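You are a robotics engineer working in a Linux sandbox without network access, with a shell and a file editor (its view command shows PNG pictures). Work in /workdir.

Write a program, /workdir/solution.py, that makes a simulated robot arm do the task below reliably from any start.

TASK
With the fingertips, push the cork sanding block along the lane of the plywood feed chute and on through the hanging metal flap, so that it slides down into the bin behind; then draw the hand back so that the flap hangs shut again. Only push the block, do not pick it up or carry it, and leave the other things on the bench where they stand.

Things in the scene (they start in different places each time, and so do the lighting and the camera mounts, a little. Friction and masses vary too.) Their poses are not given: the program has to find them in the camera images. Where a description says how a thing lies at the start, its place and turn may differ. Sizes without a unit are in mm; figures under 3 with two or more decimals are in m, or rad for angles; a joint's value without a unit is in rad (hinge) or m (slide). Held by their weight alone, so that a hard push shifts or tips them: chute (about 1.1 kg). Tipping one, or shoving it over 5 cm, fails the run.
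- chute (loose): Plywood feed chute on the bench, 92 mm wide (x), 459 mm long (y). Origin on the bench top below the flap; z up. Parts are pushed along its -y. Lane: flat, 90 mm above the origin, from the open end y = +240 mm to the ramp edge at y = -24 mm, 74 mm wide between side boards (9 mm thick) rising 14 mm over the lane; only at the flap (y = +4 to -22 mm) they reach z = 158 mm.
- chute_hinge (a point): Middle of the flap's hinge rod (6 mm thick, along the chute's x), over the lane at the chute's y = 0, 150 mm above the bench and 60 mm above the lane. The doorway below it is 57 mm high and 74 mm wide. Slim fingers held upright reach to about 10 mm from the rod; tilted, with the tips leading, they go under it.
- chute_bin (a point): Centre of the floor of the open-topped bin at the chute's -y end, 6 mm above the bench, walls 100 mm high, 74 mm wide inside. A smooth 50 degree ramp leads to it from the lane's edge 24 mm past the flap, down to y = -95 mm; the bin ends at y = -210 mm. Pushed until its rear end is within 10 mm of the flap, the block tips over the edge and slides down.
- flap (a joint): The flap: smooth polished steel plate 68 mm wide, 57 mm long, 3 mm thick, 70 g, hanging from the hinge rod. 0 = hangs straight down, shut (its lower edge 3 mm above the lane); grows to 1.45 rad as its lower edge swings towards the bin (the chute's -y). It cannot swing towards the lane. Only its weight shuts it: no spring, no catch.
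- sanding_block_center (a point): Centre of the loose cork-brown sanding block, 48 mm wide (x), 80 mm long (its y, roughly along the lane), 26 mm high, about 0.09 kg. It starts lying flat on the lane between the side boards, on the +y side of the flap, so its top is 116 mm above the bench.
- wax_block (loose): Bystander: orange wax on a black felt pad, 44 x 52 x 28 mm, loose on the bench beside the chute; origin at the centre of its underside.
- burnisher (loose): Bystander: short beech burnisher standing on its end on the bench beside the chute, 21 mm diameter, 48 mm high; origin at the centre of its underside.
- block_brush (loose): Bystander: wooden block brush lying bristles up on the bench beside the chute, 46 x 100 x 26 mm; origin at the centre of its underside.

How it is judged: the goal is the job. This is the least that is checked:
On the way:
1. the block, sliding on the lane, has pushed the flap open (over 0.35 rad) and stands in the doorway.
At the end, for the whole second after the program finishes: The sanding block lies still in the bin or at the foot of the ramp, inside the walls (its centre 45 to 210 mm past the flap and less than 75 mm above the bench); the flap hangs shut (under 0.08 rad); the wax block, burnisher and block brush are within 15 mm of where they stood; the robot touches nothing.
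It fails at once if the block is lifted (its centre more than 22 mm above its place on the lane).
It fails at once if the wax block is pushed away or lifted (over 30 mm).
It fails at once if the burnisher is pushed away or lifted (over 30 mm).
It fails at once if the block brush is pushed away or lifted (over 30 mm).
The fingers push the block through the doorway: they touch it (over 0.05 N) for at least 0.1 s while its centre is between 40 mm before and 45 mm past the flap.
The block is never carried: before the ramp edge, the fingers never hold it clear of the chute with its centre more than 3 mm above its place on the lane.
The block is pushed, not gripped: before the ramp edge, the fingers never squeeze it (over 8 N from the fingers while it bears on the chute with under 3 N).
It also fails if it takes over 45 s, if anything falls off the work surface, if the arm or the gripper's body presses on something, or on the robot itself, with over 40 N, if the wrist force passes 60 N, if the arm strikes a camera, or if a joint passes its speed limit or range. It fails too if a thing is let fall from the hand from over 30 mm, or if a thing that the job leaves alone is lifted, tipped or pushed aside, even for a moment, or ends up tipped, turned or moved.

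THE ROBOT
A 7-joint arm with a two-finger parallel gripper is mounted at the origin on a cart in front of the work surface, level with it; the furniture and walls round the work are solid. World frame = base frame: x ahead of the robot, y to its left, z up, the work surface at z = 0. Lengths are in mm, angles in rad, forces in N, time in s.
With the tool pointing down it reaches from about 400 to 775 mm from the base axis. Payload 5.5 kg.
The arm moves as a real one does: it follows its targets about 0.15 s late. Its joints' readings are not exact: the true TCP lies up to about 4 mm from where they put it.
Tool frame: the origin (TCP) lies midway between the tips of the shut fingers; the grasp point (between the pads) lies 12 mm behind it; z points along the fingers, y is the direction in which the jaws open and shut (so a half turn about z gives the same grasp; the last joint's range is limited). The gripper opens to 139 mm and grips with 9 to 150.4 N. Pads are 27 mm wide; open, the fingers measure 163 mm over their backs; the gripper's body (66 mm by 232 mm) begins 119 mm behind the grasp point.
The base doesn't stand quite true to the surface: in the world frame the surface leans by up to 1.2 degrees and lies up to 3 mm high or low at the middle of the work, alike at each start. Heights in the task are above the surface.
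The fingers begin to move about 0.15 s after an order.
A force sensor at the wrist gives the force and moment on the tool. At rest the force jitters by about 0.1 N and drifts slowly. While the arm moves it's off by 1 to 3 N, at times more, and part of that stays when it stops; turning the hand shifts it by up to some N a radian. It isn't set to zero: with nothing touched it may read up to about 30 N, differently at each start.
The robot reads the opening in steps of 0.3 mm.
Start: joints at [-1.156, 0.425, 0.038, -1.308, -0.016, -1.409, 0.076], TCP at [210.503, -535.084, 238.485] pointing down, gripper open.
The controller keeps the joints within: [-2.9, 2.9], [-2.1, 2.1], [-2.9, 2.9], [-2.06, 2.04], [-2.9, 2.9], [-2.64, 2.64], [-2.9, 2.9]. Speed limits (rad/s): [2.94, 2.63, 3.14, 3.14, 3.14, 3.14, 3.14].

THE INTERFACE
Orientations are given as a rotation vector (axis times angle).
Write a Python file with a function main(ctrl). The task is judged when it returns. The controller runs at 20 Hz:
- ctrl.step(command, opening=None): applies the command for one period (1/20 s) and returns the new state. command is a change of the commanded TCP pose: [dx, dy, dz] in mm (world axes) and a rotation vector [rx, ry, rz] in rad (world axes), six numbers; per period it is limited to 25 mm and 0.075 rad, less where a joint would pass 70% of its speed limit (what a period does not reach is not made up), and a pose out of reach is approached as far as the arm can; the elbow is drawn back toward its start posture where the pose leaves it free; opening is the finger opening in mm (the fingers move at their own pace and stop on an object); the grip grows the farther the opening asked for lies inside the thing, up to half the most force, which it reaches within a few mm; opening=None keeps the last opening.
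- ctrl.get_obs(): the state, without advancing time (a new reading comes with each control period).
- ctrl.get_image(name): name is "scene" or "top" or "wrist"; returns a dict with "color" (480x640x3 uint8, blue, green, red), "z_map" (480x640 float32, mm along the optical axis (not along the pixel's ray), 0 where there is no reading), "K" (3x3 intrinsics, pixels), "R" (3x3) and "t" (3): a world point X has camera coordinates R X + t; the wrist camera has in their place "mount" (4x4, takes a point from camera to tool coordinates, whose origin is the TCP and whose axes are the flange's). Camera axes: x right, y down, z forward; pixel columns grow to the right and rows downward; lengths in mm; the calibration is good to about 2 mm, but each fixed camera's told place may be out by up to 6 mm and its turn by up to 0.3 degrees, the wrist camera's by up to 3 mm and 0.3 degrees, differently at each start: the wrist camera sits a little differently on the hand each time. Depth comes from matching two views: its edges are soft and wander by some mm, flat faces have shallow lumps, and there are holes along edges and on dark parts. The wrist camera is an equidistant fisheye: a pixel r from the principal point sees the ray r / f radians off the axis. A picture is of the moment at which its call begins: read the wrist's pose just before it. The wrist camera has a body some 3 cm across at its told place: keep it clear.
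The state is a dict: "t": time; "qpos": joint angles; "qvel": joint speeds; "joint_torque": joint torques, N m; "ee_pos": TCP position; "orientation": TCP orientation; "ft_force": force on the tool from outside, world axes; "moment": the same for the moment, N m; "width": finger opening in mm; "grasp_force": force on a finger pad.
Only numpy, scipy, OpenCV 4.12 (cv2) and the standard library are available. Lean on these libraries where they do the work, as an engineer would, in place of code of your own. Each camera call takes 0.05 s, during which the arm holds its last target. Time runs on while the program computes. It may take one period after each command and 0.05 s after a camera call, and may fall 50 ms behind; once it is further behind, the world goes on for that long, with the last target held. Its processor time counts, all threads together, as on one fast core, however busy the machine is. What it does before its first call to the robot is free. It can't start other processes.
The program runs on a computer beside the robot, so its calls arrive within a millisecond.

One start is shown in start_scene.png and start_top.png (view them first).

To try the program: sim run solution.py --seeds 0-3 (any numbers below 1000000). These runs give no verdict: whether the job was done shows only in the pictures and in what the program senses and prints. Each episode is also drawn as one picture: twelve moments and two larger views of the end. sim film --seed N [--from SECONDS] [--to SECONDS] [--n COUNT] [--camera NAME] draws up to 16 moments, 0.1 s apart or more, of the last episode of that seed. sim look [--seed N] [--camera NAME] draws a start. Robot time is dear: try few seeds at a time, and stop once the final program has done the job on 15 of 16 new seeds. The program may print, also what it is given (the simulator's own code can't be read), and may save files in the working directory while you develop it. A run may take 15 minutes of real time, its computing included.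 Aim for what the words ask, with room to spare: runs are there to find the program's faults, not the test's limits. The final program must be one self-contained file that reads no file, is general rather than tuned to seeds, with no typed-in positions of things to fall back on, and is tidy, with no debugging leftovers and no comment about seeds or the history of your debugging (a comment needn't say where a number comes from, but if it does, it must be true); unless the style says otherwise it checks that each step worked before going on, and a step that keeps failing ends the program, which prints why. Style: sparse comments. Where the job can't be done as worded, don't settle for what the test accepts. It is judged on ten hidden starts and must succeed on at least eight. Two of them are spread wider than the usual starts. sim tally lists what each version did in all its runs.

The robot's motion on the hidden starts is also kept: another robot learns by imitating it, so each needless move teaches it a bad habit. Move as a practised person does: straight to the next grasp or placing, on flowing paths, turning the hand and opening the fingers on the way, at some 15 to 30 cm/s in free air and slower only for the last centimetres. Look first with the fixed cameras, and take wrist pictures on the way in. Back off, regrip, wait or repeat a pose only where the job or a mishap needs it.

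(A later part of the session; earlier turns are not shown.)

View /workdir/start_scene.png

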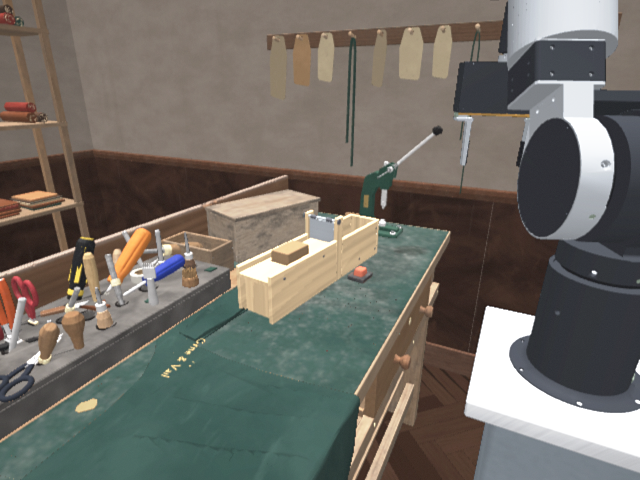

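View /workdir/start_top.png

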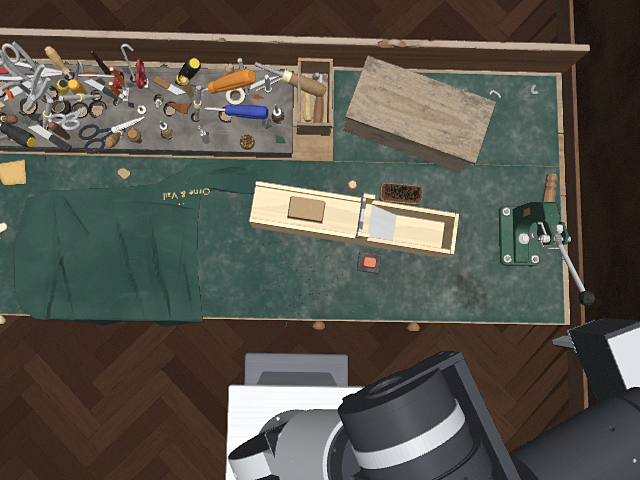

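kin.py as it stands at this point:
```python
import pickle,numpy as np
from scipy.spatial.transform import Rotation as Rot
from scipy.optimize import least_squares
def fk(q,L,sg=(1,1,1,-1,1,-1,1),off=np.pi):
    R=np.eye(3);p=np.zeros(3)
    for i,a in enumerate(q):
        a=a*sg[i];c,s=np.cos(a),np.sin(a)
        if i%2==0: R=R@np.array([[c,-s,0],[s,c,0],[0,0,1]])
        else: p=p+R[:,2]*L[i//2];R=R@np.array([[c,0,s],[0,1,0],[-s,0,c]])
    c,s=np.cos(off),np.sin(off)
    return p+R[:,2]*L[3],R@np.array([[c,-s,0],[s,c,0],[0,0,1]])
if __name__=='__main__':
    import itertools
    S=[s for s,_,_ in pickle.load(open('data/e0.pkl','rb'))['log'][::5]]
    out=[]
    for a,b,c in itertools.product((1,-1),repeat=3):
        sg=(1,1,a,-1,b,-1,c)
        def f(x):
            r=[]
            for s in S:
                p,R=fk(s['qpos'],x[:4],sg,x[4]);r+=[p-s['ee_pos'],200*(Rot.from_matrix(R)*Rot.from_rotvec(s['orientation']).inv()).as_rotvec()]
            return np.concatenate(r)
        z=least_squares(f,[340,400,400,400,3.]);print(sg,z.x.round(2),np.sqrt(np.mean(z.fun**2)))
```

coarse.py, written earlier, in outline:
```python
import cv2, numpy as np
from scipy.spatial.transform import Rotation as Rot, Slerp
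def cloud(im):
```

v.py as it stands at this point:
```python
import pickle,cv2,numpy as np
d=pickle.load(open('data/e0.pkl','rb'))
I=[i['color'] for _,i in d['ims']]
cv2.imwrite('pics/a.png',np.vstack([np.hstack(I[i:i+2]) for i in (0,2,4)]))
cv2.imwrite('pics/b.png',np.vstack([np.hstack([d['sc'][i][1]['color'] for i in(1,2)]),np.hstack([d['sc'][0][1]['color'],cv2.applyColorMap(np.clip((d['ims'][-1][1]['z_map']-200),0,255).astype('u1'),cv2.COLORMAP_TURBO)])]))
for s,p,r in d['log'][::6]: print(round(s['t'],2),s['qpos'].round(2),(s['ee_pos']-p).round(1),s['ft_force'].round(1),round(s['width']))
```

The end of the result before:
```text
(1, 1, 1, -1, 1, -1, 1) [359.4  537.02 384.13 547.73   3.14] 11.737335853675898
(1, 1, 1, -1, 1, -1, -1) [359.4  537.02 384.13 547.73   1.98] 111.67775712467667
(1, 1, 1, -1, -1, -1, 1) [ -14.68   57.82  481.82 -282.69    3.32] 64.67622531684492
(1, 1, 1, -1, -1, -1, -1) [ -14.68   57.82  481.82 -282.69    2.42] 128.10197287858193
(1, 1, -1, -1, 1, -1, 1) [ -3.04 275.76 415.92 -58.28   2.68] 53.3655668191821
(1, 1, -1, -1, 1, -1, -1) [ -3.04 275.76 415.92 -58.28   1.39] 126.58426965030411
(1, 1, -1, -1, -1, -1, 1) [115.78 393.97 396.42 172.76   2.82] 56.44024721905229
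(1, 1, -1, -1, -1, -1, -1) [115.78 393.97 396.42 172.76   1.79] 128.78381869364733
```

```bash
cd /workdir; cat > k2.py <<'E'
import pickle,numpy as np
from scipy.spatial.transform import Rotation as Rot
S=[s for s,_,_ in pickle.load(open('data/e0.pkl','rb'))['log']]
sg=(1,1,1,-1,1,-1,1)
A=[];b=[];er=[]
for s in S:
    R=np.eye(3);Rs=[R]
    for i,a in enumerate(s['qpos']):
        R=R@Rot.from_euler('zy'[i%2],a*sg[i]).as_matrix();Rs.append(R)
    er.append((Rot.from_matrix(R).inv()*Rot.from_rotvec(s['orientation'])).as_rotvec())
    A.append(np.hstack([Rs[0][:,2:],Rs[1][:,:2],Rs[2][:,[0,2]],Rs[3][:,:2],Rs[4][:,[0,2]],Rs[5][:,:2],Rs[6][:,[0,2]],Rs[7][:,:2]]));b.append(s['ee_pos'])
A=np.vstack(A);b=np.concatenate(b);x=np.linalg.lstsq(A,b,rcond=None)[0]
print(x.round(1),np.std(A@x-b),np.abs(er).mean(0))
E
python3 k2.py
```

```text
[323.5  -0.   99.2  -0.  467.   -0.  -76.1  -0.  382.6  -0.  -59.8  -0.
 447.7  -0.   -0. ] 2.5948590848631646e-13 [2.68781347e-16 3.26296067e-16 3.14159265e+00]
```

```bash
cd /workdir; cat > kin.py <<'E'
import numpy as np
from scipy.spatial.transform import Rotation as Rot
from scipy.optimize import least_squares
sg=(1,1,1,-1,1,-1,1)
O=[(0,0,323.5),(99.2,0,0),(0,0,467),(0,0,0),(-76.1,0,382.6),(0,0,0),(-59.8,0,447.7)]
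def fk(q):
    R=np.eye(3);p=np.zeros(3)
    for i,a in enumerate(q):
        p=p+R@O[i];a=a*sg[i];c,s=np.cos(a),np.sin(a)
        R=R@(np.array([[c,-s,0],[s,c,0],[0,0,1]]) if i%2==0 else np.array([[c,0,s],[0,1,0],[-s,0,c]]))
    return p,R@np.diag([-1,-1,1])
def tool(yaw,th):
    z=np.array([0,-np.sin(th),-np.cos(th)]);x=np.array([0,-np.cos(th),np.sin(th)])
    return Rot.from_euler('z',yaw).as_matrix()@np.c_[x,np.cross(z,x),z]
def ik(p,R,q3=0.04):
    def f(q):
        a,B=fk(q);return np.r_[a-p,300*Rot.from_matrix(B@R.T).as_rotvec(),100*(q[2]-q3)]
    z=least_squares(f,[np.arctan2(p[1],p[0]),.7,q3,-1.1,-.3,-1.6,1.8]);return z.x,np.abs(z.fun).max()
if __name__=='__main__':
    print(fk([-1.156, 0.425, 0.038, -1.308, -0.016, -1.409, 0.076]))
    for x,y,yaw in [(499,78,-17),(514,179,16),(560,200,-20),(560,200,20),(560,260,-24),(420,-130,-22),(420,-130,22),(420,200,-22),(570,0,-22)]:
        yaw=np.radians(yaw);Y=np.array([-np.sin(yaw),np.cos(yaw),0]);print(x,y,np.degrees(yaw).round())
        for d,th in[(225,0),(225,10),(225,20),(0,20),(0,30)]:
            q,e=ik(np.array([x,y,103])+d*Y,tool(yaw,np.radians(th)));print('   ',d,th,q.round(2),round(e,1))
E
python3 kin.py
```

```text
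(array([ 312.80690822, -672.02679485,  314.66598545]), array([[ 3.67201103e-01, -9.30141561e-01, -1.63741364e-04],
       [-9.30141569e-01, -3.67201115e-01,  4.95509062e-05],
       [-1.06215369e-04,  1.34107502e-04, -9.99999985e-01]]))
499 78 -17.0
    225 0 [ 0.45  0.33  0.04 -2.02 -0.02 -0.79  2.37] 0.0
    225 10 [ 0.53  0.44  0.04 -1.85 -0.16 -0.99  2.53] 0.0
    225 20 [ 0.59  0.56  0.04 -1.68 -0.25 -1.2   2.62] 0.0
    0 20 [ 0.34  0.26  0.04 -2.15 -0.34 -0.98  2.48] 0.0
    0 30 [ 0.43  0.39  0.04 -2.04 -0.42 -1.13  2.61] 0.0
514 179 16.0
    225 0 [ 0.69  0.26  0.04 -2.11 -0.02 -0.76  2.03] 0.0
    225 10 [ 0.79  0.33  0.04 -2.01 -0.21 -0.9   2.26] 0.0
    225 20 [ 0.88  0.43  0.04 -1.9  -0.34 -1.05  2.42] 0.0
    0 20 [ 0.55  0.24  0.04 -2.19 -0.45 -0.87  2.2 ] 0.0
    0 30 [ 0.66  0.33  0.04 -2.14 -0.59 -0.99  2.4 ] 0.0
560 200 -20.0
    225 0 [ 0.55  0.56  0.04 -1.66 -0.03 -0.93  2.52] 0.0
    225 10 [ 0.61  0.69  0.04 -1.42 -0.13 -1.18  2.62] 0.0
    225 20 [ 0.66  0.85  0.04 -1.16 -0.21 -1.45  2.67] 0.0
    0 20 [ 0.48  0.47  0.04 -1.83 -0.27 -1.12  2.59] 0.0
    0 30 [ 0.54  0.6   0.04 -1.68 -0.34 -1.31  2.66] 0.0
560 200 20.0
    225 0 [ 0.68  0.33  0.04 -2.02 -0.02 -0.79  1.95] 0.0
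    225 10 [ 0.78  0.39  0.04 -1.94 -0.22 -0.91  2.18] 0.0
    225 20 [ 0.87  0.47  0.04 -1.84 -0.36 -1.05  2.35] 0.0
    0 20 [ 0.54  0.32  0.04 -2.09 -0.47 -0.87  2.13] 0.0
    0 30 [ 0.65  0.39  0.04 -2.05 -0.62 -0.99  2.33] 0.0
560 260 -24.0
    225 0 [ 0.6   0.64  0.04 -1.51 -0.03 -0.99  2.64] 0.0
    225 10 [ 0.65  0.79  0.04 -1.23 -0.11 -1.28  2.71] 0.0
    225 20 [ 0.69  0.99  0.04 -0.86 -0.18 -1.6   2.73] 0.0
    0 20 [ 0.54  0.54  0.04 -1.72 -0.22 -1.19  2.68] 0.0
    0 30 [ 0.59  0.68  0.04 -1.53 -0.28 -1.4   2.73] 0.0
420 -130 -22.0
    225 0 [ 0.12  0.09  0.04 -2.33 -0.01 -0.72  2.12] 0.0
    225 10 [ 0.23  0.18  0.04 -2.23 -0.19 -0.85  2.36] 0.0
    225 20 [ 0.33  0.29  0.04 -2.11 -0.31 -1.01  2.53] 0.0
    0 20 [-0.04  0.05  0.04 -2.42 -0.44 -0.85  2.27] 0.0
    0 30 [ 0.09  0.17  0.04 -2.36 -0.57 -0.97  2.49] 0.0
420 -130 22.0
    225 0 [ 0.2  -0.3   0.04 -2.66  0.02 -0.78  1.41] 0.0
    225 10 [ 0.39 -0.3   0.04 -2.67 -0.23 -0.78  1.78] 0.0
    225 20 [ 0.59 -0.23  0.04 -2.67 -0.45 -0.84  2.14] 0.0
    0 20 [-0.08 -0.18  0.04 -2.67 -0.59 -0.59  1.63] 0.0
    0 30 [ 0.09 -0.15  0.04 -2.72 -0.92 -0.65  2.08] 0.0
420 200 -22.0
    225 0 [ 0.65  0.35  0.04 -1.98 -0.02 -0.8   2.66] 0.0
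    225 10 [ 0.7   0.48  0.04 -1.78 -0.11 -1.04  2.76] 0.0
    225 20 [ 0.75  0.63  0.04 -1.56 -0.16 -1.28  2.81] 0.0
    0 20 [ 0.58  0.26  0.04 -2.15 -0.23 -1.04  2.72] 0.0
    0 30 [ 0.64  0.41  0.04 -2.   -0.28 -1.21  2.8 ] 0.0
570 0 -22.0
    225 0 [ 0.28  0.42  0.04 -1.88 -0.02 -0.84  2.29] 0.0
    225 10 [ 0.36  0.52  0.04 -1.71 -0.17 -1.03  2.44] 0.0
    225 20 [ 0.43  0.64  0.04 -1.54 -0.27 -1.24  2.54] 0.0
    0 20 [ 0.18  0.36  0.04 -2.01 -0.36 -1.    2.4 ] 0.0
    0 30 [ 0.27  0.48  0.04 -1.9  -0.46 -1.16  2.53] 0.0
```

```bash
cd /workdir; sed -i 's/^O=.*/O=[(0,0,323.5),(0,99.2,0),(0,0,467),(0,-76.1,0),(0,0,382.6),(0,-59.8,0),(0,0,447.7)]/' kin.py; python3 kin.py
```

```text
(array([ 210.89801526, -535.07992163,  238.39316789]), array([[ 3.67201103e-01, -9.30141561e-01, -1.63741364e-04],
       [-9.30141569e-01, -3.67201115e-01,  4.95509062e-05],
       [-1.06215369e-04,  1.34107502e-04, -9.99999985e-01]]))
499 78 -17.0
    225 0 [ 0.51  0.64  0.04 -1.33 -0.03 -1.18  2.42] 0.0
    225 10 [ 0.59  0.76  0.04 -1.13 -0.14 -1.39  2.52] 0.0
    225 20 [ 0.66  0.93  0.04 -0.88 -0.22 -1.63  2.57] 0.0
    0 20 [ 0.42  0.57  0.04 -1.57 -0.29 -1.26  2.45] 0.0
    0 30 [ 0.5   0.69  0.04 -1.45 -0.37 -1.42  2.54] 0.0
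514 179 16.0
    225 0 [ 0.75  0.57  0.04 -1.45 -0.02 -1.12  2.09] 0.0
    225 10 [ 0.86  0.64  0.04 -1.36 -0.18 -1.25  2.25] 0.0
    225 20 [ 0.95  0.75  0.04 -1.23 -0.3  -1.4   2.36] 0.0
    0 20 [ 0.63  0.54  0.04 -1.63 -0.38 -1.14  2.15] 0.0
    0 30 [ 0.74  0.63  0.04 -1.59 -0.51 -1.24  2.31] 0.0
560 200 -20.0
    225 0 [ 0.61  0.93  0.04 -0.77 -0.03 -1.44  2.56] 0.0
    225 10 [ 0.67  1.3   0.04 -0.03 -0.14 -1.96  2.56] 0.1
    225 20 [ 0.72  1.32  0.05 -0.05 -0.24 -1.99  2.58] 21.8
    0 20 [ 0.54  0.8   0.04 -1.13 -0.24 -1.5   2.55] 0.0
    0 30 [ 0.6   0.96  0.04 -0.91 -0.32 -1.71  2.58] 0.0
560 200 20.0
    225 0 [ 0.74  0.63  0.04 -1.33 -0.03 -1.18  2.  ] 0.0
    225 10 [ 0.85  0.7   0.04 -1.25 -0.18 -1.28  2.16] 0.0
    225 20 [ 0.94  0.8   0.04 -1.14 -0.31 -1.42  2.27] 0.0
    0 20 [ 0.62  0.62  0.04 -1.5  -0.39 -1.17  2.06] 0.0
    0 30 [ 0.72  0.69  0.04 -1.48 -0.53 -1.25  2.22] 0.0
560 260 -24.0
    225 0 [ 0.66  1.1   0.04 -0.43 -0.04 -1.62  2.66] 0.0
    225 10 [ 0.71  1.3   0.04 -0.03 -0.13 -1.9   2.67] 17.4
    225 20 [ 0.75  1.31  0.05 -0.04 -0.21 -1.93  2.68] 40.1
    0 20 [ 0.6   0.89  0.04 -0.94 -0.2  -1.61  2.65] 0.0
    0 30 [ 0.65  1.1   0.04 -0.62 -0.28 -1.89  2.64] 0.0
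420 -130 -22.0
    225 0 [ 0.2   0.4   0.04 -1.73 -0.02 -1.01  2.2 ] 0.0
    225 10 [ 0.31  0.48  0.04 -1.63 -0.16 -1.15  2.38] 0.0
    225 20 [ 0.41  0.6   0.04 -1.51 -0.27 -1.3   2.5 ] 0.0
    0 20 [ 0.06  0.37  0.04 -1.91 -0.37 -1.06  2.27] 0.0
    0 30 [ 0.18  0.47  0.04 -1.87 -0.48 -1.16  2.45] 0.0
420 -130 22.0
    225 0 [ 0.3   0.08  0.04 -2.16 -0.   -0.9   1.53] 0.0
    225 10 [ 0.52  0.09  0.04 -2.21 -0.23 -0.89  1.9 ] 0.0
    225 20 [ 0.72  0.15  0.04 -2.23 -0.41 -0.94  2.23] 0.0
    0 20 [ 0.08  0.16  0.04 -2.23 -0.53 -0.72  1.7 ] 0.0
    0 30 [ 0.24  0.19  0.04 -2.35 -0.85 -0.74  2.15] 0.0
420 200 -22.0
    225 0 [ 0.71  0.66  0.04 -1.28 -0.03 -1.2   2.71] 0.0
    225 10 [ 0.77  0.82  0.04 -1.01 -0.1  -1.47  2.77] 0.0
    225 20 [ 0.81  1.04  0.04 -0.64 -0.16 -1.79  2.78] 0.0
    0 20 [ 0.66  0.57  0.04 -1.56 -0.19 -1.33  2.72] 0.0
    0 30 [ 0.71  0.72  0.04 -1.39 -0.24 -1.52  2.77] 0.0
570 0 -22.0
    225 0 [ 0.34  0.75  0.04 -1.13 -0.03 -1.27  2.33] 0.0
    225 10 [ 0.42  0.88  0.04 -0.91 -0.15 -1.49  2.43] 0.0
    225 20 [ 0.49  1.06  0.04 -0.61 -0.25 -1.75  2.46] 0.0
    0 20 [ 0.25  0.67  0.04 -1.38 -0.31 -1.32  2.35] 0.0
    0 30 [ 0.33  0.79  0.04 -1.26 -0.4  -1.47  2.44] 0.0
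```

```bash
cd /workdir; cat > v.py <<'E'
import pickle,cv2,numpy as np
from coarse import *
d=pickle.load(open('data/e0.pkl','rb'))
o,R,b,*_=find(d['top']);print(o,b)
def wc(s,im):
    K=im['K'];z=im['z_map'];v,u=np.mgrid[:480,:640];a=(u-K[0,2])/K[0,0];c=(v-K[1,2])/K[1,1];r=np.hypot(a,c)+1e-9;k=np.tan(r)/r
    P=np.stack([a*k*z,c*k*z,z],-1);M=im['mount']
    P=(P@M[:3,:3].T+M[:3,3])@Rot.from_rotvec(s['orientation']).as_matrix().T+s['ee_pos']
    return P[z>0],im['color'][z>0]
rows=[]
for s,im in d['ims'][1:]:
    P,C=wc(s,im);q=(P-o)@R;print(((s['ee_pos']-o)@R).round())
    A=np.zeros((300,1500,3),'u1')
    m=abs(q[:,0])<15
    i=((190-q[m,2])*2).astype(int);j=((q[m,1]+230)*2).astype(int);k=(i>=0)&(i<300)&(j>=0)&(j<1000);A[i[k],j[k]]=C[m][k]
    for z in(90,116,150):A[(190-z)*2,::6]=(0,255,0)
    A[::6,460]=(0,255,0)
    m=(q[:,1]>20)&(q[:,1]<100)
    i=((190-q[m,2])*2).astype(int);j=((q[m,0]+100)*2).astype(int);k=(i>=0)&(i<300)&(j>=0)&(j<400);A[i[k],j[k]+1050]=C[m][k]
    for x in(-46,-37,37,46):A[::6,1250+2*x]=(0,255,0)
    rows.append(A)
cv2.imwrite('pics/a.png',np.vstack(rows))
E
python3 v.py
```

View /workdir/pics/a.png

```text
[499.30178338  77.74210295   6.4707124 ] [  0.47669376 160.24902278 112.37462662]
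[ 18. 111. 234.]
[ 12. 198. 198.]
[  0. 230. 173.]
[  1. 230. 171.]
[  0. 230. 125.]
```

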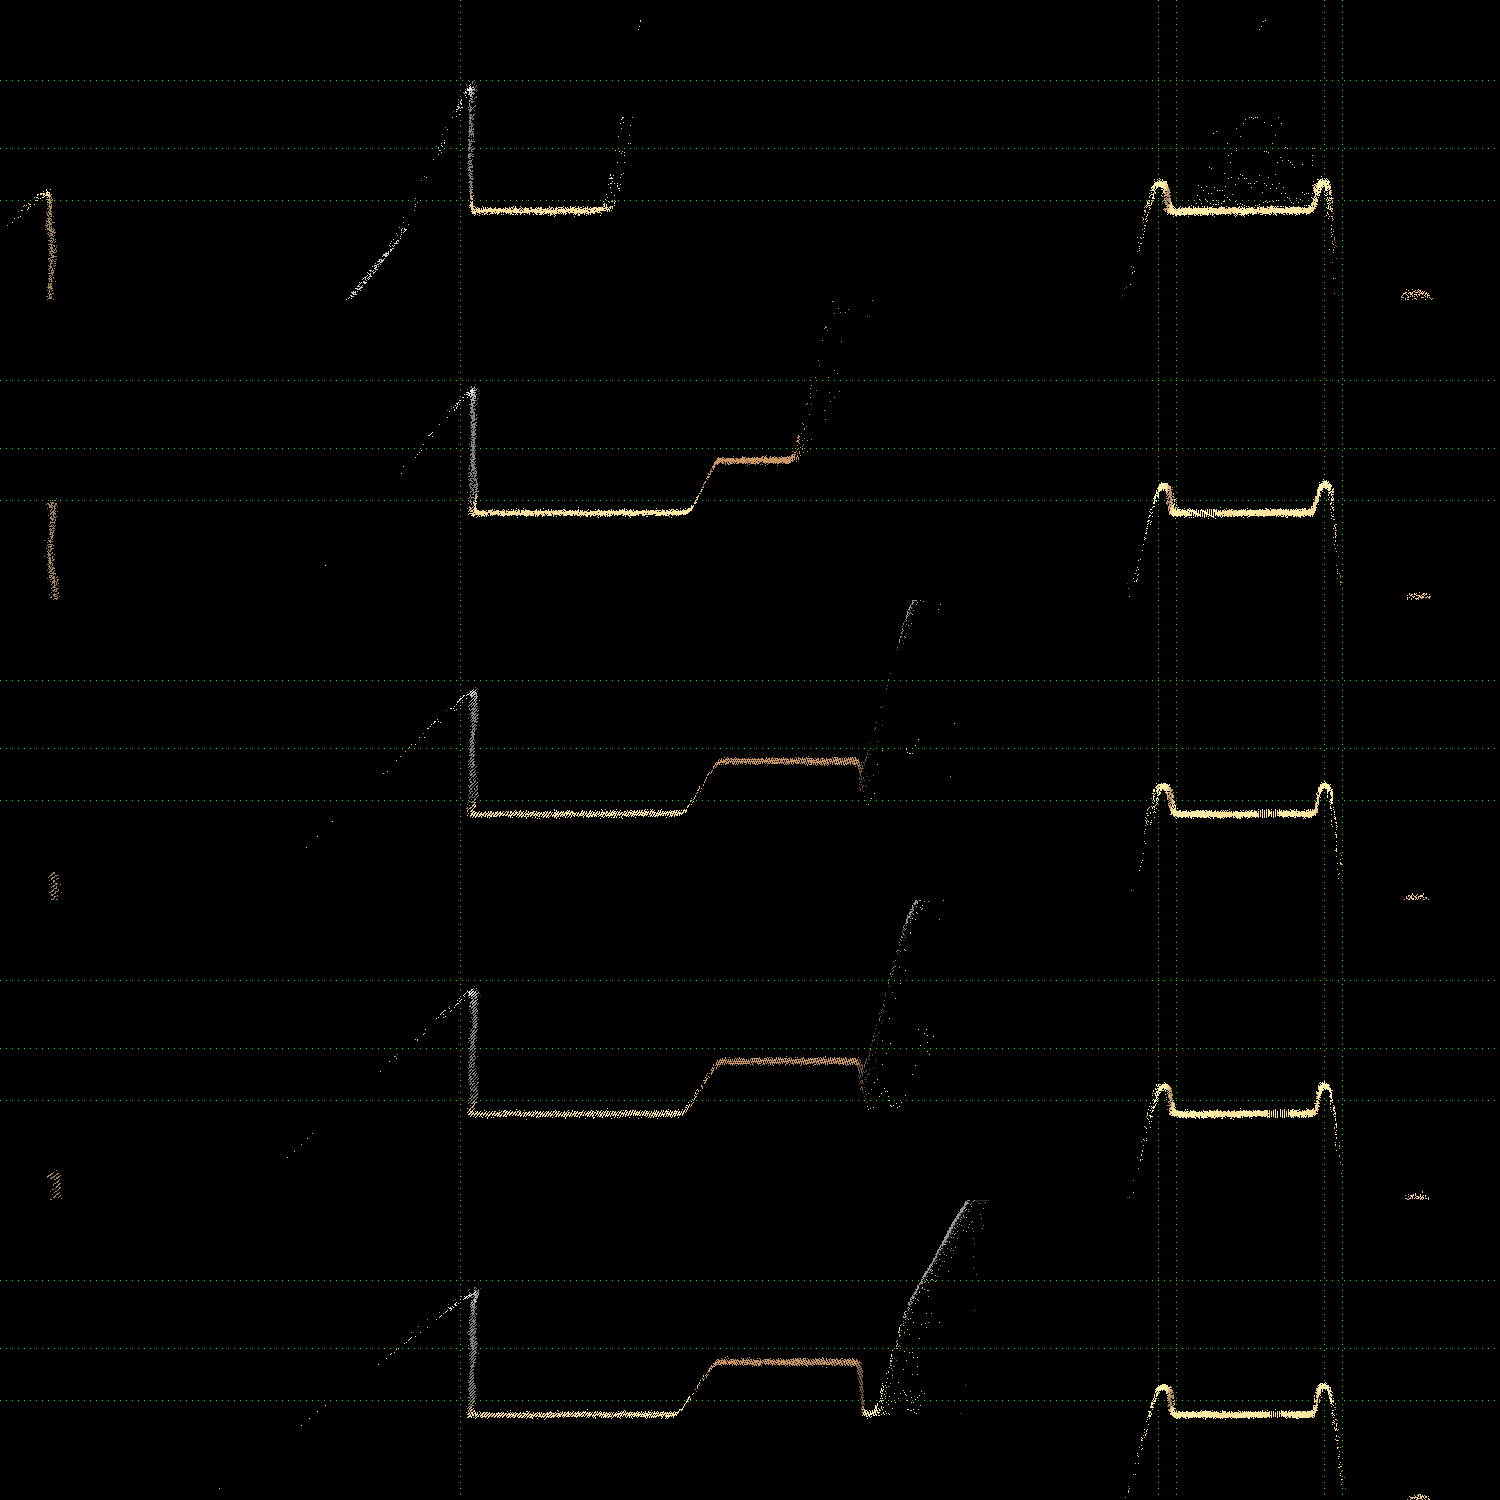

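```bash
cd /workdir; cat > k3.py <<'E'
from kin import *
import matplotlib; 
E
cat > k3.py <<'E'
from kin import *
g=np.random.default_rng(0);out=[]
for i in range(700):
    x,y,yaw=g.uniform(410,580),g.uniform(-140,260),np.radians(g.uniform(-24,24))
    Y=np.array([-np.sin(yaw),np.cos(yaw),0]);d,th=[(225,12),(10,25)][i%2]
    R=Rot.from_rotvec(Y*np.radians(g.uniform(-12,12))).as_matrix()@tool(yaw,np.radians(th));p=np.array([x,y,103])+d*Y
    q,e=ik(p,R,g.choice([0.04,.3]));w=p-447.7*R[:,2]-[0,0,323.5]
    out.append((np.linalg.norm(w),q[3],q[6],q[5],e))
out=np.array(out)
for a in range(380,880,20):
    m=(out[:,0]>=a)&(out[:,0]<a+20)
    if m.any():print(a,m.sum(),out[m,1].min().round(2),out[m,1].max().round(2),out[m,2].max().round(2),out[m,3].min().round(2),out[m,4].max().round())
E
python3 k3.py
```

```text
380 4 -2.38 -2.32 2.49 -0.78 0.0
400 5 -2.33 -2.2 2.43 -0.82 0.0
420 5 -2.26 -2.16 2.53 -0.89 0.0
440 17 -2.24 -2.13 2.57 -0.96 0.0
460 17 -2.19 -2.02 2.49 -1.02 0.0
480 27 -2.12 -1.97 2.76 -1.08 0.0
500 27 -2.05 -1.9 2.72 -1.14 0.0
520 30 -2.0 -1.82 2.75 -1.19 0.0
540 43 -1.93 -1.75 2.9 -1.25 0.0
560 56 -1.88 -1.7 2.89 -1.31 0.0
580 47 -1.8 -1.64 2.86 -1.33 0.0
600 48 -1.71 -1.56 2.83 -1.39 0.0
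620 53 -1.66 -1.49 2.97 -1.44 0.0
640 48 -1.6 -1.42 2.81 -1.45 0.0
660 51 -1.5 -1.32 2.93 -1.52 0.0
680 50 -1.44 -1.26 3.02 -1.51 0.0
700 34 -1.35 -1.16 2.78 -1.59 0.0
720 32 -1.26 -1.06 3.02 -1.69 0.0
740 31 -1.16 -0.98 2.89 -1.67 0.0
760 28 -1.05 -0.84 2.77 -1.75 0.0
780 17 -0.95 -0.75 2.97 -1.79 0.0
800 10 -0.81 -0.62 2.77 -1.75 0.0
820 3 -0.63 -0.42 2.65 -1.78 0.0
840 7 -0.41 -0.02 2.69 -2.07 3.0
860 1 -0.03 -0.03 2.45 -1.99 6.0
```

```bash
cd /workdir; cat > solution.py <<'E'
"""Push the sanding block along the chute's lane, through the flap and into the bin."""
from collections import namedtuple

import cv2
import numpy as np
from scipy.interpolate import BSpline
from scipy.spatial.transform import Rotation

# Chute frame (mm): origin on the bench below the flap, +y toward the open end, z up.
CHUTE_SIZE = np.array([459.0, 92.0])
CHUTE_MIDDLE_Y = 10.5
LANE_Z = 90.0
BOARD_X, BOARD_Z = 41.5, 104.0
FLAP_FACE_Y = 1.5
RAMP_EDGE_Y, RAMP_SLOPE, BIN_FLOOR_Z = -24.0, np.tan(np.radians(50)), 6.0
BLOCK_LENGTH, BLOCK_WIDTH, BLOCK_HEIGHT = 80.0, 48.0, 26.0

PERIOD = 0.05
HALF_PAD = 13.5
SHUT = 2.0
SHOULDER = np.array([0.0, 0.0, 323.5])
WRIST_TO_TCP = 447.7
WRIST_REACH = (515.0, 805.0)

PUSH_Z = LANE_Z + BLOCK_HEIGHT / 2
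TILT_LANDING, TILT_DOORWAY = np.radians(12), np.radians(25)
PUSH_ENDS_Y = (0.0, -5.0, -5.0)
FREE_SPEED, PUSH_SPEED, TOUCH_SPEED, ACCELERATION = 280.0, 110.0, 55.0, 500.0
JAM_FORCE = 6.0

Block = namedtuple("Block", "x rear")


class Failure(Exception):
    pass


class Frame(namedtuple("Frame", "origin axes")):
    def local(self, points):
        return (points - self.origin) @ self.axes

    def world(self, points):
        return self.origin + np.asarray(points) @ self.axes.T

    def moved(self, shift, turn=0.0):
        return Frame(self.world(shift), self.axes @ Rotation.from_euler("z", turn).as_matrix())


def crop(points, x=(-np.inf, np.inf), y=(-np.inf, np.inf), z=(-np.inf, np.inf)):
    low, high = np.transpose([x, y, z])
    return points[((points > low) & (points < high)).all(axis=1)]


def depth_samples(image, stride):
    K, depth = image["K"], image["z_map"][::stride, ::stride]
    rows, cols = np.nonzero(depth)
    return (cols * stride - K[0, 2]) / K[0, 0], (rows * stride - K[1, 2]) / K[1, 1], depth[rows, cols]


def top_cloud(ctrl):
    image = ctrl.get_image("top")
    u, v, z = depth_samples(image, 1)
    return (np.c_[u * z, v * z, z] - image["t"]) @ image["R"]


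def wrist_cloud(ctrl):
    state = ctrl.get_obs()
    image = ctrl.get_image("wrist")
    u, v, z = depth_samples(image, 2)
    angle = np.clip(np.hypot(u, v), 1e-6, 1.4)
    scale = z * np.tan(angle) / angle
    in_tool = np.c_[u * scale, v * scale, z] @ image["mount"][:3, :3].T + image["mount"][:3, 3]
    # The fingers, and the smeared depth that they cast along the line of sight, are dropped.
    fingers = (np.abs(in_tool[:, 1]) < 22) & (in_tool[:, 0] < HALF_PAD + 6 - 0.28 * in_tool[:, 2])
    return Rotation.from_rotvec(state["orientation"]).apply(in_tool[~fingers]) + state["ee_pos"]


def outline(points):
    """Centre, (length, width) and long axis of the least rectangle round the points' x, y."""
    centre, (a, b), degrees = cv2.minAreaRect(points[:, :2].astype(np.float32))
    angle = np.radians(degrees if a >= b else degrees + 90)
    return np.array(centre), np.array([max(a, b), min(a, b)]), np.array([np.cos(angle), np.sin(angle)])


def find_bench(points):
    level = crop(points, z=(-25, 25))[::10]
    if len(level) < 200:
        return None
    for tolerance in (8, 4, 3, 3):
        terms = np.c_[level[:, :2], np.ones(len(level))]
        plane = np.linalg.lstsq(terms, level[:, 2], rcond=None)[0]
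        level = level[np.abs(level[:, 2] - terms @ plane) < tolerance]
    return plane


def find_chute(cloud):
    points = crop(cloud, x=(230, 900), y=(-650, 650), z=(-30, 190))
    plane = find_bench(points)
    if plane is None:
        return None
    height = points[:, 2] - points[:, :2] @ plane[:2] - plane[2]
    raised = points[(height > 70) & (height < 125)]
    if not len(raised):
        return None
    cells = ((raised[:, :2] - raised[:, :2].min(axis=0)) / 3).astype(int)
    grid = np.zeros(cells.max(axis=0) + 1, np.uint8)
    grid[tuple(cells.T)] = 1
    labels = cv2.connectedComponents(cv2.morphologyEx(grid, cv2.MORPH_CLOSE, np.ones((3, 3))))[1]
    labels = labels[tuple(cells.T)]
    parts = [raised[labels == k] for k in np.flatnonzero(np.bincount(labels) > 1000)]
    if not parts:
        return None
    body = min(parts, key=lambda part: np.abs(outline(part)[1] - CHUTE_SIZE).sum())
    centre, size, along = outline(body)
    if np.abs(size - CHUTE_SIZE).max() > 35:
        return None
    # The bin is hollow, so most of the raised area lies toward the lane.
    along *= np.sign((body[:, :2].mean(axis=0) - centre) @ along)
    origin = centre - CHUTE_MIDDLE_Y * along
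    y, z = np.r_[along, along @ plane[:2]], np.r_[-plane[:2], 1.0]
    axes = np.c_[np.cross(y, z), y, z]
    return Frame(np.r_[origin, origin @ plane[:2] + plane[2]], axes / np.linalg.norm(axes, axis=0))


def find_block(points):
    """The block on the lane, from chute-frame points that show the whole of its top."""
    top = crop(points, x=(-35, 35), y=(20, 260), z=(LANE_Z + 20, LANE_Z + 34))
    if len(top) < 150:
        return None
    middle = np.median(top, axis=0)
    top = top[(np.abs(top - middle) < [36, 52, 4]).all(axis=1)]
    low, high = np.percentile(top[:, :2], [2, 98], axis=0)
    if (np.abs(high - low - [BLOCK_WIDTH, BLOCK_LENGTH]) > 14).any():
        return None
    x, y = (low + high) / 2
    return Block(x, y + BLOCK_LENGTH / 2)


def flap_face(points):
    return crop(points, x=(-22, 22), y=(-20, 20), z=(LANE_Z + 12, LANE_Z + 48))


def refine_chute(chute, cloud):
    """Correct the chute's frame from a wrist view of its lane, side boards and flap."""
    near = crop(chute.local(cloud), x=(-70, 70), y=(-30, 235), z=(65, 165))
    lane = crop(near, x=(-18, 18), y=(20, 235), z=(LANE_Z - 14, LANE_Z + 13))
    if len(lane) < 100:
        return None
    dz = np.median(lane[:, 2]) - LANE_Z
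    near[:, 2] -= dz
    face = flap_face(near)
    if len(face) < 30:
        return None
    dy = np.median(face[:, 1]) - FLAP_FACE_Y

    boards = crop(near, y=(dy + 20, 235), z=(BOARD_Z - 4, BOARD_Z + 4))
    shifts = np.arange(-20.0, 21.0)
    votes = (np.abs(np.abs(boards[:, :1] - shifts) - BOARD_X) < 4).sum(axis=0)
    slope, dx = 0.0, shifts[votes.argmax()]
    for _ in range(4):
        across = boards[:, 0] - dx - slope * boards[:, 1]
        sides = [boards[np.abs(across - x) < 5.5] for x in (-BOARD_X, BOARD_X)]
        if min(map(len, sides)) < 40:
            return None
        slope, dx = np.mean([np.polyfit(side[:, 1], side[:, 0], 1) for side in sides], axis=0)
    if abs(slope) > 0.07:
        return None
    return chute.moved([dx, dy, dz], -np.arctan(slope))


def block_in_bin(points):
    inside = crop(points, x=(-26, 26), y=(-200, -45), z=(0, 90))
    floor = np.maximum(BIN_FLOOR_Z, LANE_Z + RAMP_SLOPE * (inside[:, 1] - RAMP_EDGE_Y))
    proud = inside[inside[:, 2] > floor + 17]
    return len(proud) > 100 and np.median(proud[:, 2]) < 80


def flap_is_shut(points):
    lower_part = crop(flap_face(points), z=(LANE_Z, LANE_Z + 26))
    return len(lower_part) > 15 and abs(np.median(lower_part[:, 1]) - FLAP_FACE_Y) < 3


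def hand_pose(chute, point, tilt, lean):
    """TCP pose with the tips' leading edge at the point's x, y and the TCP at its z.

    tilt makes the tips lead toward the bin; lean rolls the hand about the lane.
    """
    upright = np.array([[0.0, -1.0, 0.0], [-1.0, 0.0, 0.0], [0.0, 0.0, -1.0]])
    axes = Rotation.from_euler("xy", [-tilt, lean]).as_matrix() @ upright
    tcp = np.asarray(point) - HALF_PAD * axes[:, 0] * [1, 1, 0]
    return chute.world(tcp), Rotation.from_matrix(chute.axes @ axes)


def choose_lean(chute, block):
    """The least sideways lean that keeps the wrist well within the arm's reach."""
    extremes = [((block.x, block.rear + 20, 180), TILT_LANDING), ((0, 0, PUSH_Z), TILT_DOORWAY)]

    def cost(lean):
        poses = [hand_pose(chute, point, tilt, lean) for point, tilt in extremes]
        reach = np.array([np.linalg.norm(p - r.apply([0, 0, WRIST_TO_TCP]) - SHOULDER) for p, r in poses])
        return np.abs(reach - np.clip(reach, *WRIST_REACH)).sum() + 10 * abs(lean)

    return min(np.radians(np.arange(-14, 15)), key=cost)


def approach_points(block):
    """Spline control points: (place in the chute's frame, tilt, speed)."""
    return [((block.x, 0.3 * block.rear - 60, 260), TILT_LANDING, FREE_SPEED),
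            ((block.x, block.rear + 10, 225), TILT_LANDING, 0.75 * FREE_SPEED)]


def push_points(block, end_y):
    landing = [((block.x, block.rear + 22, 155), TILT_LANDING, 150.0),
               ((block.x, block.rear + 22, PUSH_Z + 10), TILT_LANDING, 80.0),
               ((block.x, block.rear + 20, PUSH_Z), TILT_LANDING, TOUCH_SPEED),
               ((block.x, block.rear + 10, PUSH_Z), TILT_LANDING, TOUCH_SPEED)]
    stroke = []
    for share, speed in ((0.0, TOUCH_SPEED), (0.2, PUSH_SPEED), (0.5, PUSH_SPEED),
                         (0.8, 0.7 * PUSH_SPEED), (1.0, TOUCH_SPEED)):
        settled = min(1.0, share / 0.8)
        place = (block.x * (1 - settled), block.rear + share * (end_y - block.rear), PUSH_Z)
        stroke.append((place, TILT_LANDING + settled * (TILT_DOORWAY - TILT_LANDING), speed))
    return landing + stroke


def retreat_points(x, y):
    return [((x, y + 25, PUSH_Z + 5), TILT_DOORWAY, PUSH_SPEED),
            ((x, y + 60, PUSH_Z + 35), TILT_DOORWAY, 180.0),
            ((x, y + 80, PUSH_Z + 75), TILT_DOORWAY, 180.0)]


class Stroke:
    """One flowing move from rest to rest, along a spline that can be re-aimed on the way."""

    def __init__(self, start, chute, lean, points):
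        self.start, self.lean = start, lean
        self.control = self.aim = self.control_rows(chute, points)
        count = len(self.control)
        knots = np.r_[0, 0, 0, np.linspace(0, 1, count - 2), 1, 1, 1]
        self.basis = BSpline(knots, np.eye(count), 3)

        self.grid = np.linspace(0, 1, 400)
        weights = self.basis(self.grid)
        change = np.diff(weights @ self.control, axis=0)
        lengths = np.maximum(np.linalg.norm(change[:, :3], axis=1), 250 * np.linalg.norm(change[:, 3:], axis=1))
        distance = np.r_[0, np.cumsum(lengths)]
        speeds = [speed for _, _, speed in points]
        to_rest = np.minimum(distance, distance[-1] - distance)
        speed = np.minimum(weights @ (speeds[:1] + speeds), np.sqrt(2 * ACCELERATION * to_rest))
        self.times = np.r_[0, np.cumsum(2 * lengths / (speed[1:] + speed[:-1]))]
        self.duration = self.times[-1]

    def control_rows(self, chute, points):
        poses = [self.start] + [hand_pose(chute, place, tilt, self.lean) for place, tilt, _ in points]
        return np.array([np.r_[p, (r * self.start[1].inv()).as_rotvec()] for p, r in poses])

    def re_aim(self, chute, points):
        self.aim = self.control_rows(chute, points)

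    def advance(self, time):
        self.control = self.control + 0.25 * (self.aim - self.control)
        row = self.basis(np.interp(time, self.times, self.grid)) @ self.control
        return row[:3], Rotation.from_rotvec(row[3:]) * self.start[1]


class Job:
    def __init__(self, ctrl):
        self.ctrl = ctrl
        self.state = ctrl.get_obs()
        self.target = self.state["ee_pos"], Rotation.from_rotvec(self.state["orientation"])
        self.chute, self.block = self.survey()
        self.lean = choose_lean(self.chute, self.block)

    def survey(self):
        for _ in range(3):
            cloud = top_cloud(self.ctrl)
            chute = find_chute(cloud)
            block = chute and find_block(chute.local(cloud))
            if block:
                return chute, block
        raise Failure("the top camera does not show the chute with the block on its lane")

    def command(self, position, rotation):
        shift = position - self.target[0]
        turn = (rotation * self.target[1].inv()).as_rotvec()
        share = 1 / max(1.0, np.linalg.norm(shift) / 24, np.linalg.norm(turn) / 0.07)
        self.state = self.ctrl.step(np.r_[shift, turn] * share, SHUT)
        self.target = self.target[0] + shift * share, Rotation.from_rotvec(turn * share) * self.target[1]

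    def follow(self, stroke, settle):
        """Run the stroke, yielding the tips' leading edge in the chute's frame each period."""
        time, clock = 0.0, self.ctrl.get_obs()["t"]
        while time < stroke.duration + settle:
            now = self.ctrl.get_obs()["t"]
            time += np.clip(now - clock, PERIOD, 2 * PERIOD)
            clock = now
            self.command(*stroke.advance(time))
            yield self.tip()

    def tip(self):
        edge = Rotation.from_rotvec(self.state["orientation"]).apply([HALF_PAD, 0, 0])
        return self.chute.local(self.state["ee_pos"] + edge)

    def stroke(self, points):
        return Stroke(self.target, self.chute, self.lean, points)

    def push(self, end_y, from_afar):
        """Come down behind the block and push it; ends early if the fingers meet resistance."""
        def points():
            return (approach_points(self.block) if from_afar else []) + push_points(self.block, end_y)

        stroke = self.stroke(points())
        aligned = not from_afar
        forces, resisted = [], 0
        for x, y, z in self.follow(stroke, settle=0.15):
            if not aligned and y > self.block.rear - 30:
                chute = refine_chute(self.chute, wrist_cloud(self.ctrl))
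                if chute:
                    self.chute, aligned = chute, True
                    stroke.re_aim(chute, points())
                elif z < LANE_Z + 65:
                    raise Failure("the wrist camera does not show the lane and the flap")
            if z > LANE_Z + BLOCK_HEIGHT + 12 or len(forces) < 3:
                forces.append(self.state["ft_force"])
                continue
            load = np.linalg.norm(self.state["ft_force"] - np.median(forces[-5:], axis=0))
            resisted = resisted + 1 if load > JAM_FORCE else 0
            if resisted == 2 or load > 2 * JAM_FORCE:
                print(f"the fingers met {load:.0f} N at {y:.0f} mm before the flap")
                return

    def retreat(self):
        x, y, _ = self.tip()
        for _ in self.follow(self.stroke(retreat_points(x, y)), settle=0.1):
            pass

    def delivered(self):
        """Whether the block is in the bin and the flap is shut; else notes where the block is."""
        for _ in range(5):
            points = self.chute.local(wrist_cloud(self.ctrl))
            in_bin = block_in_bin(points)
            if in_bin and flap_is_shut(points):
                return True
            for _ in range(3):
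                self.command(*self.target)
        top = crop(points, x=(-33, 33), y=(6, 260), z=(LANE_Z + 20, LANE_Z + 34))
        if in_bin and len(top) < 30:
            raise Failure("the block is in the bin but the flap does not hang shut")
        if len(top) < 30:
            self.block = Block(0.0, 10.0)
        else:
            self.block = Block(np.median(top[:, 0]), np.percentile(top[:, 1], 98))
        return False

    def run(self):
        for attempt, end_y in enumerate(PUSH_ENDS_Y):
            self.push(end_y, from_afar=attempt == 0)
            self.retreat()
            if self.delivered():
                return
        raise Failure(f"the block is not in the bin after {len(PUSH_ENDS_Y)} pushes")


def main(ctrl):
    try:
        Job(ctrl).run()
    except Failure as failure:
        print(f"Stopped: {failure}.")
    else:
        print("Done: the block is in the bin and the flap hangs shut.")
E
cat > off.py <<'E'
import pickle,time,numpy as np,solution as S
class C:
    def __init__(s,**k):s.k=k
    def get_image(s,n):return s.k[n]
    def get_obs(s):return s.k['obs']
for k in range(8):
    d=pickle.load(open(f'data/s{k}.pkl','rb'));t=time.time();j=S.Job(C(**d))
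    st=j.stroke(S.approach_points(j.block)+S.push_points(j.block,0))
    print(j.chute.origin.round(1),np.round(j.block,1),np.degrees(j.lean),st.duration,time.time()-t)
d=pickle.load(open('data/e0.pkl','rb'));j=S.Job(C(top=d['top'],obs=d['log'][0][0]));print(j.block)
for s,im in d['ims']:
    t=time.time();c=S.wrist_cloud(C(obs=s,wrist=im));f=S.refine_chute(j.chute,c)
    print(f and (j.chute.local(f.origin).round(1),j.chute.local(f.world([0,200,0])).round(1),S.find_block(f.local(c)),S.flap_is_shut(f.local(c)),S.block_in_bin(f.local(c))),time.time()-t)
st=j.stroke(S.approach_points(j.block)+S.push_points(j.block,0));l=None
for t in np.arange(0,st.duration+.15,.15):
    p,r=st.advance(t);e=j.chute.local(p+r.apply([13.5,0,0]));print(round(t,2),p.round(),e.round(1),l is not None and round(np.linalg.norm(p-l)/.15));l=p
E
python3 off.py
```

```text
[443.5 -99.6  -1.7] [ -5.2 168. ] 6.000000000000001 6.046276815092154 0.7440788745880127
[5.124e+02 1.760e+02 5.000e-01] [ -8.6 165.8] 0.0 6.9966796370254185 0.21903538703918457
Traceback (most recent call last):
  File "/workdir/off.py", line 7, in <module>
    d=pickle.load(open(f'data/s{k}.pkl','rb'));t=time.time();j=S.Job(C(**d))
                                                               ~~~~~^^^^^^^^
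  File "/workdir/solution.py", line 271, in __init__
    self.chute, self.block = self.survey()
                             ~~~~~~~~~~~^^
  File "/workdir/solution.py", line 281, in survey
    raise Failure("the top camera does not show the chute with the block on its lane")
solution.Failure: the top camera does not show the chute with the block on its lane
```

```bash
cd /workdir; cat > v.py <<'E'
import pickle,time,cv2,numpy as np,solution as S
class C:
    def __init__(s,**k):s.k=k
    def get_image(s,n):return s.k[n]
rows=[]
for k in range(8):
    d=pickle.load(open(f'data/s{k}.pkl','rb'));c=S.top_cloud(C(**d));f=S.find_chute(c);q=f.local(c)
    q=S.crop(q,x=(-70,70),y=(-30,270),z=(70,170))
    A=np.zeros((280,600,3),'u1');col=cv2.applyColorMap(np.clip((q[:,2]-80)*6,0,255).astype('u1')[:,None],cv2.COLORMAP_TURBO)[:,0]
    for p,cc in zip(q,col):cv2.circle(A,(int((p[1]+30)*2),int((p[0]+70)*2)),2,cc.tolist(),-1)
    rows.append(A);print(S.find_block(q))
cv2.imwrite('pics/a.png',np.vstack([np.hstack(rows[i:i+2]) for i in range(0,8,2)]))
E
python3 v.py
```

View /workdir/pics/a.png

```text
Block(x=np.float64(-5.172056882157783), rear=np.float64(167.97955824160542))
Block(x=np.float64(-8.611084618170214), rear=np.float64(165.8355832170107))
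None
Block(x=np.float64(-9.792454808118693), rear=np.float64(188.4244738108617))
Block(x=np.float64(-0.8272364139830763), rear=np.float64(182.85368397729872))
None
None
None
```

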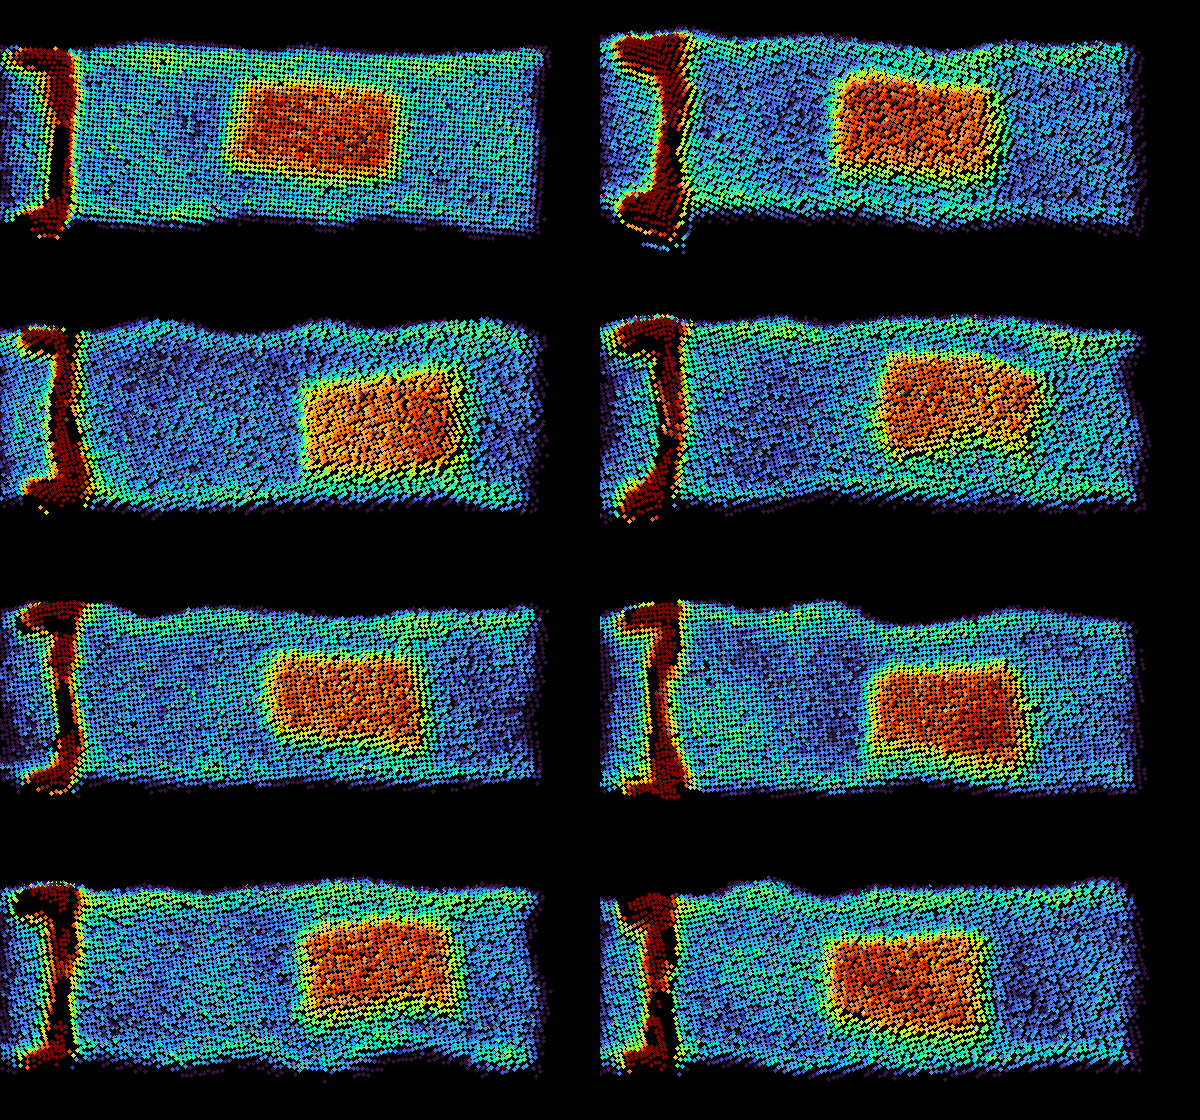

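```bash
cd /workdir; python3 - <<'E'
s=open('solution.py').read()
s=s.replace('''    top = crop(points, x=(-35, 35), y=(20, 260), z=(LANE_Z + 20, LANE_Z + 34))
    if len(top) < 150:''','''    top = crop(points, x=(-35, 35), y=(20, 260), z=(LANE_Z + 18, LANE_Z + 34))
    if len(top) < 150:''')
s=s.replace("[36, 52, 4]","[36, 52, 7]").replace("> 14).any()","> tolerance).any()").replace("def find_block(points):","def find_block(points, tolerance):").replace("find_block(chute.local(cloud))","find_block(chute.local(cloud), tolerance=22)")
s=s.replace('''        aligned = not from_afar
''','''        aligned = block_checked = not from_afar
''')
s=s.replace('''            if z > LANE_Z + BLOCK_HEIGHT + 12''','''            elif aligned and not block_checked and z < LANE_Z + 65:
                points_seen = self.chute.local(wrist_cloud(self.ctrl))
                self.block = find_block(points_seen, tolerance=10) or self.block
                block_checked = True
                stroke.re_aim(self.chute, points())
            if z > LANE_Z + BLOCK_HEIGHT + 12''')
open('solution.py','w').write(s)
E
sed -i 's/S.find_block(f.local(c))/S.find_block(f.local(c),10)/' off.py; python3 off.py
```

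```text
[443.5 -99.6  -1.7] [ -5.5 167.6] 6.000000000000001 6.0400137785483725 0.4752812385559082
[5.124e+02 1.760e+02 5.000e-01] [ -8.6 166.1] 0.0 7.000026881172485 0.1272869110107422
[497.4  75.8   6.8] [  1.1 200.3] 0.0 7.265607614482689 0.12432384490966797
[542.  -62.4  -1.9] [ -9.8 188.7] 0.0 6.694081014487893 0.12089228630065918
[458.9 -10.2  -6.1] [ -0.4 183.4] 0.0 6.635656853126439 0.12386178970336914
[439.1 -37.6   1.1] [  7. 184.] 0.0 6.532541640920348 0.12474203109741211
[548.3 -67.7  -8. ] [ -7.7 198.9] 0.0 6.834480535232527 0.12043952941894531
[530.8  -5.7  -9.1] [  1.1 161.6] 0.0 6.442446551178089 0.12139201164245605
Block(x=np.float64(1.0588531727608181), rear=np.float64(200.27452295523554))
None 0.01976633071899414
(array([-2. ,  6.3, -5.7]), array([ -3.5, 206.3,  -5.7]), None, np.True_, False) 0.038959503173828125
(array([-0.3,  7.4, -6.8]), array([ -4.1, 207.3,  -6.8]), None, np.True_, False) 0.04323220252990723
(array([-0.4,  7.3, -7.4]), array([ -3.8, 207.3,  -7.4]), None, np.True_, False) 0.04512143135070801
(array([-0.6,  7.5, -7.3]), array([ -3.5, 207.4,  -7.3]), None, np.True_, False) 0.04115867614746094
(array([-0.9,  7.3, -7.7]), array([ -3.8, 207.3,  -7.7]), Block(x=np.float64(3.2240305861428027), rear=np.float64(199.24547061926864)), np.True_, False) 0.04433441162109375
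0.0 [ 211. -535.  238.] [ -93.3 -673.8  242.6] False
0.15 [ 218. -520.  239.] [ -91.  -657.9  243.1] 108
0.3 [ 224. -506.  239.] [ -88.8 -642.2  243.6] 106
0.45 [ 233. -489.  240.] [ -86.2 -623.4  244.1] 128
0.6 [ 248. -455.  242.] [ -81.1 -587.2  245.1] 246
0.75 [ 266. -417.  243.] [ -75.4 -546.1  246.2] 279
0.9 [ 284. -380.  245.] [ -69.7 -504.9  247.2] 279
1.05 [ 302. -342.  246.] [ -64.1 -463.7  248.2] 279
1.2 [ 319. -304.  248.] [ -58.6 -422.5  249. ] 279
1.35 [ 337. -266.  249.] [ -53.2 -381.4  249.8] 278
1.5 [ 354. -228.  250.] [ -47.8 -340.5  250.4] 277
1.65 [ 371. -191.  251.] [ -42.6 -299.9  250.9] 275
1.8 [ 389. -153.  252.] [ -37.4 -259.   251.3] 275
1.95 [ 406. -116.  253.] [ -32.5 -218.6  251.5] 272
2.1 [422. -79. 254.] [ -27.6 -178.3  251.6] 272
2.25 [439. -42. 254.] [ -22.9 -138.4  251.4] 269
2.4 [455.  -6. 254.] [-18.4 -98.8 250.9] 266
2.55 [471.  31. 254.] [-14.2 -59.5 250.1] 264
2.7 [486.  67. 253.] [-10.2 -20.6 248.8] 261
2.85 [501. 102. 252.] [ -6.6  17.5 247. ] 256
3.0 [515. 137. 250.] [ -3.5  55.  244.4] 252
3.15 [528. 171. 246.] [ -1.   91.4 240.5] 245
3.3 [539. 204. 241.] [  0.6 126.3 234.6] 237
3.45 [549. 235. 232.] [  1.1 158.7 225.3] 225
3.6 [557. 263. 220.] [  1.1 187.3 212.1] 210
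3.75 [564. 284. 202.] [  1.1 209.2 193.7] 191
3.9 [566. 295. 179.] [  1.1 219.2 170.6] 168
4.05 [567. 297. 157.] [  1.1 221.4 149. ] 144
4.2 [567. 298. 140.] [  1.1 222.1 131.3] 118
4.35 [567. 298. 126.] [  1.1 221.8 117.4] 93
4.5 [566. 296. 116.] [  1.1 219.1 107.6] 68
4.65 [564. 288. 114.] [  1.1 211.  105.8] 55
4.8 [561. 280. 114.] [  1.  202.7 105.8] 56
4.95 [558. 271. 114.] [  1.  193.5 106. ] 61
5.1 [555. 261. 113.] [  0.9 182.7 106.1] 72
5.25 [552. 249. 113.] [  0.9 170.  106.4] 85
5.4 [547. 235. 113.] [  0.8 155.6 106.6] 97
5.55 [543. 220. 113.] [  0.7 140.  106.9] 105
5.7 [538. 204. 112.] [  0.6 123.9 107.2] 108
5.85 [533. 189. 112.] [  0.5 108.  107.5] 107
6.0 [529. 174. 112.] [  0.3  92.6 107.8] 103
6.15 [524. 160. 111.] [  0.3  78.  108. ] 98
6.3 [520. 147. 111.] [  0.2  64.3 108.2] 92
6.45 [516. 135. 111.] [1.000e-01 5.150e+01 1.084e+02] 86
6.6 [513. 123. 111.] [1.000e-01 3.960e+01 1.085e+02] 80
6.75 [510. 113. 111.] [  0.   28.6 108.6] 73
6.9 [507. 103. 110.] [  0.   18.5 108.7] 68
7.05 [504.  94. 110.] [  0.    9.1 108.7] 62
7.2 [502.  87. 110.] [  0.    1.7 108.7] 49
7.35 [502.  85. 110.] [  0.    0.  108.7] 11
```

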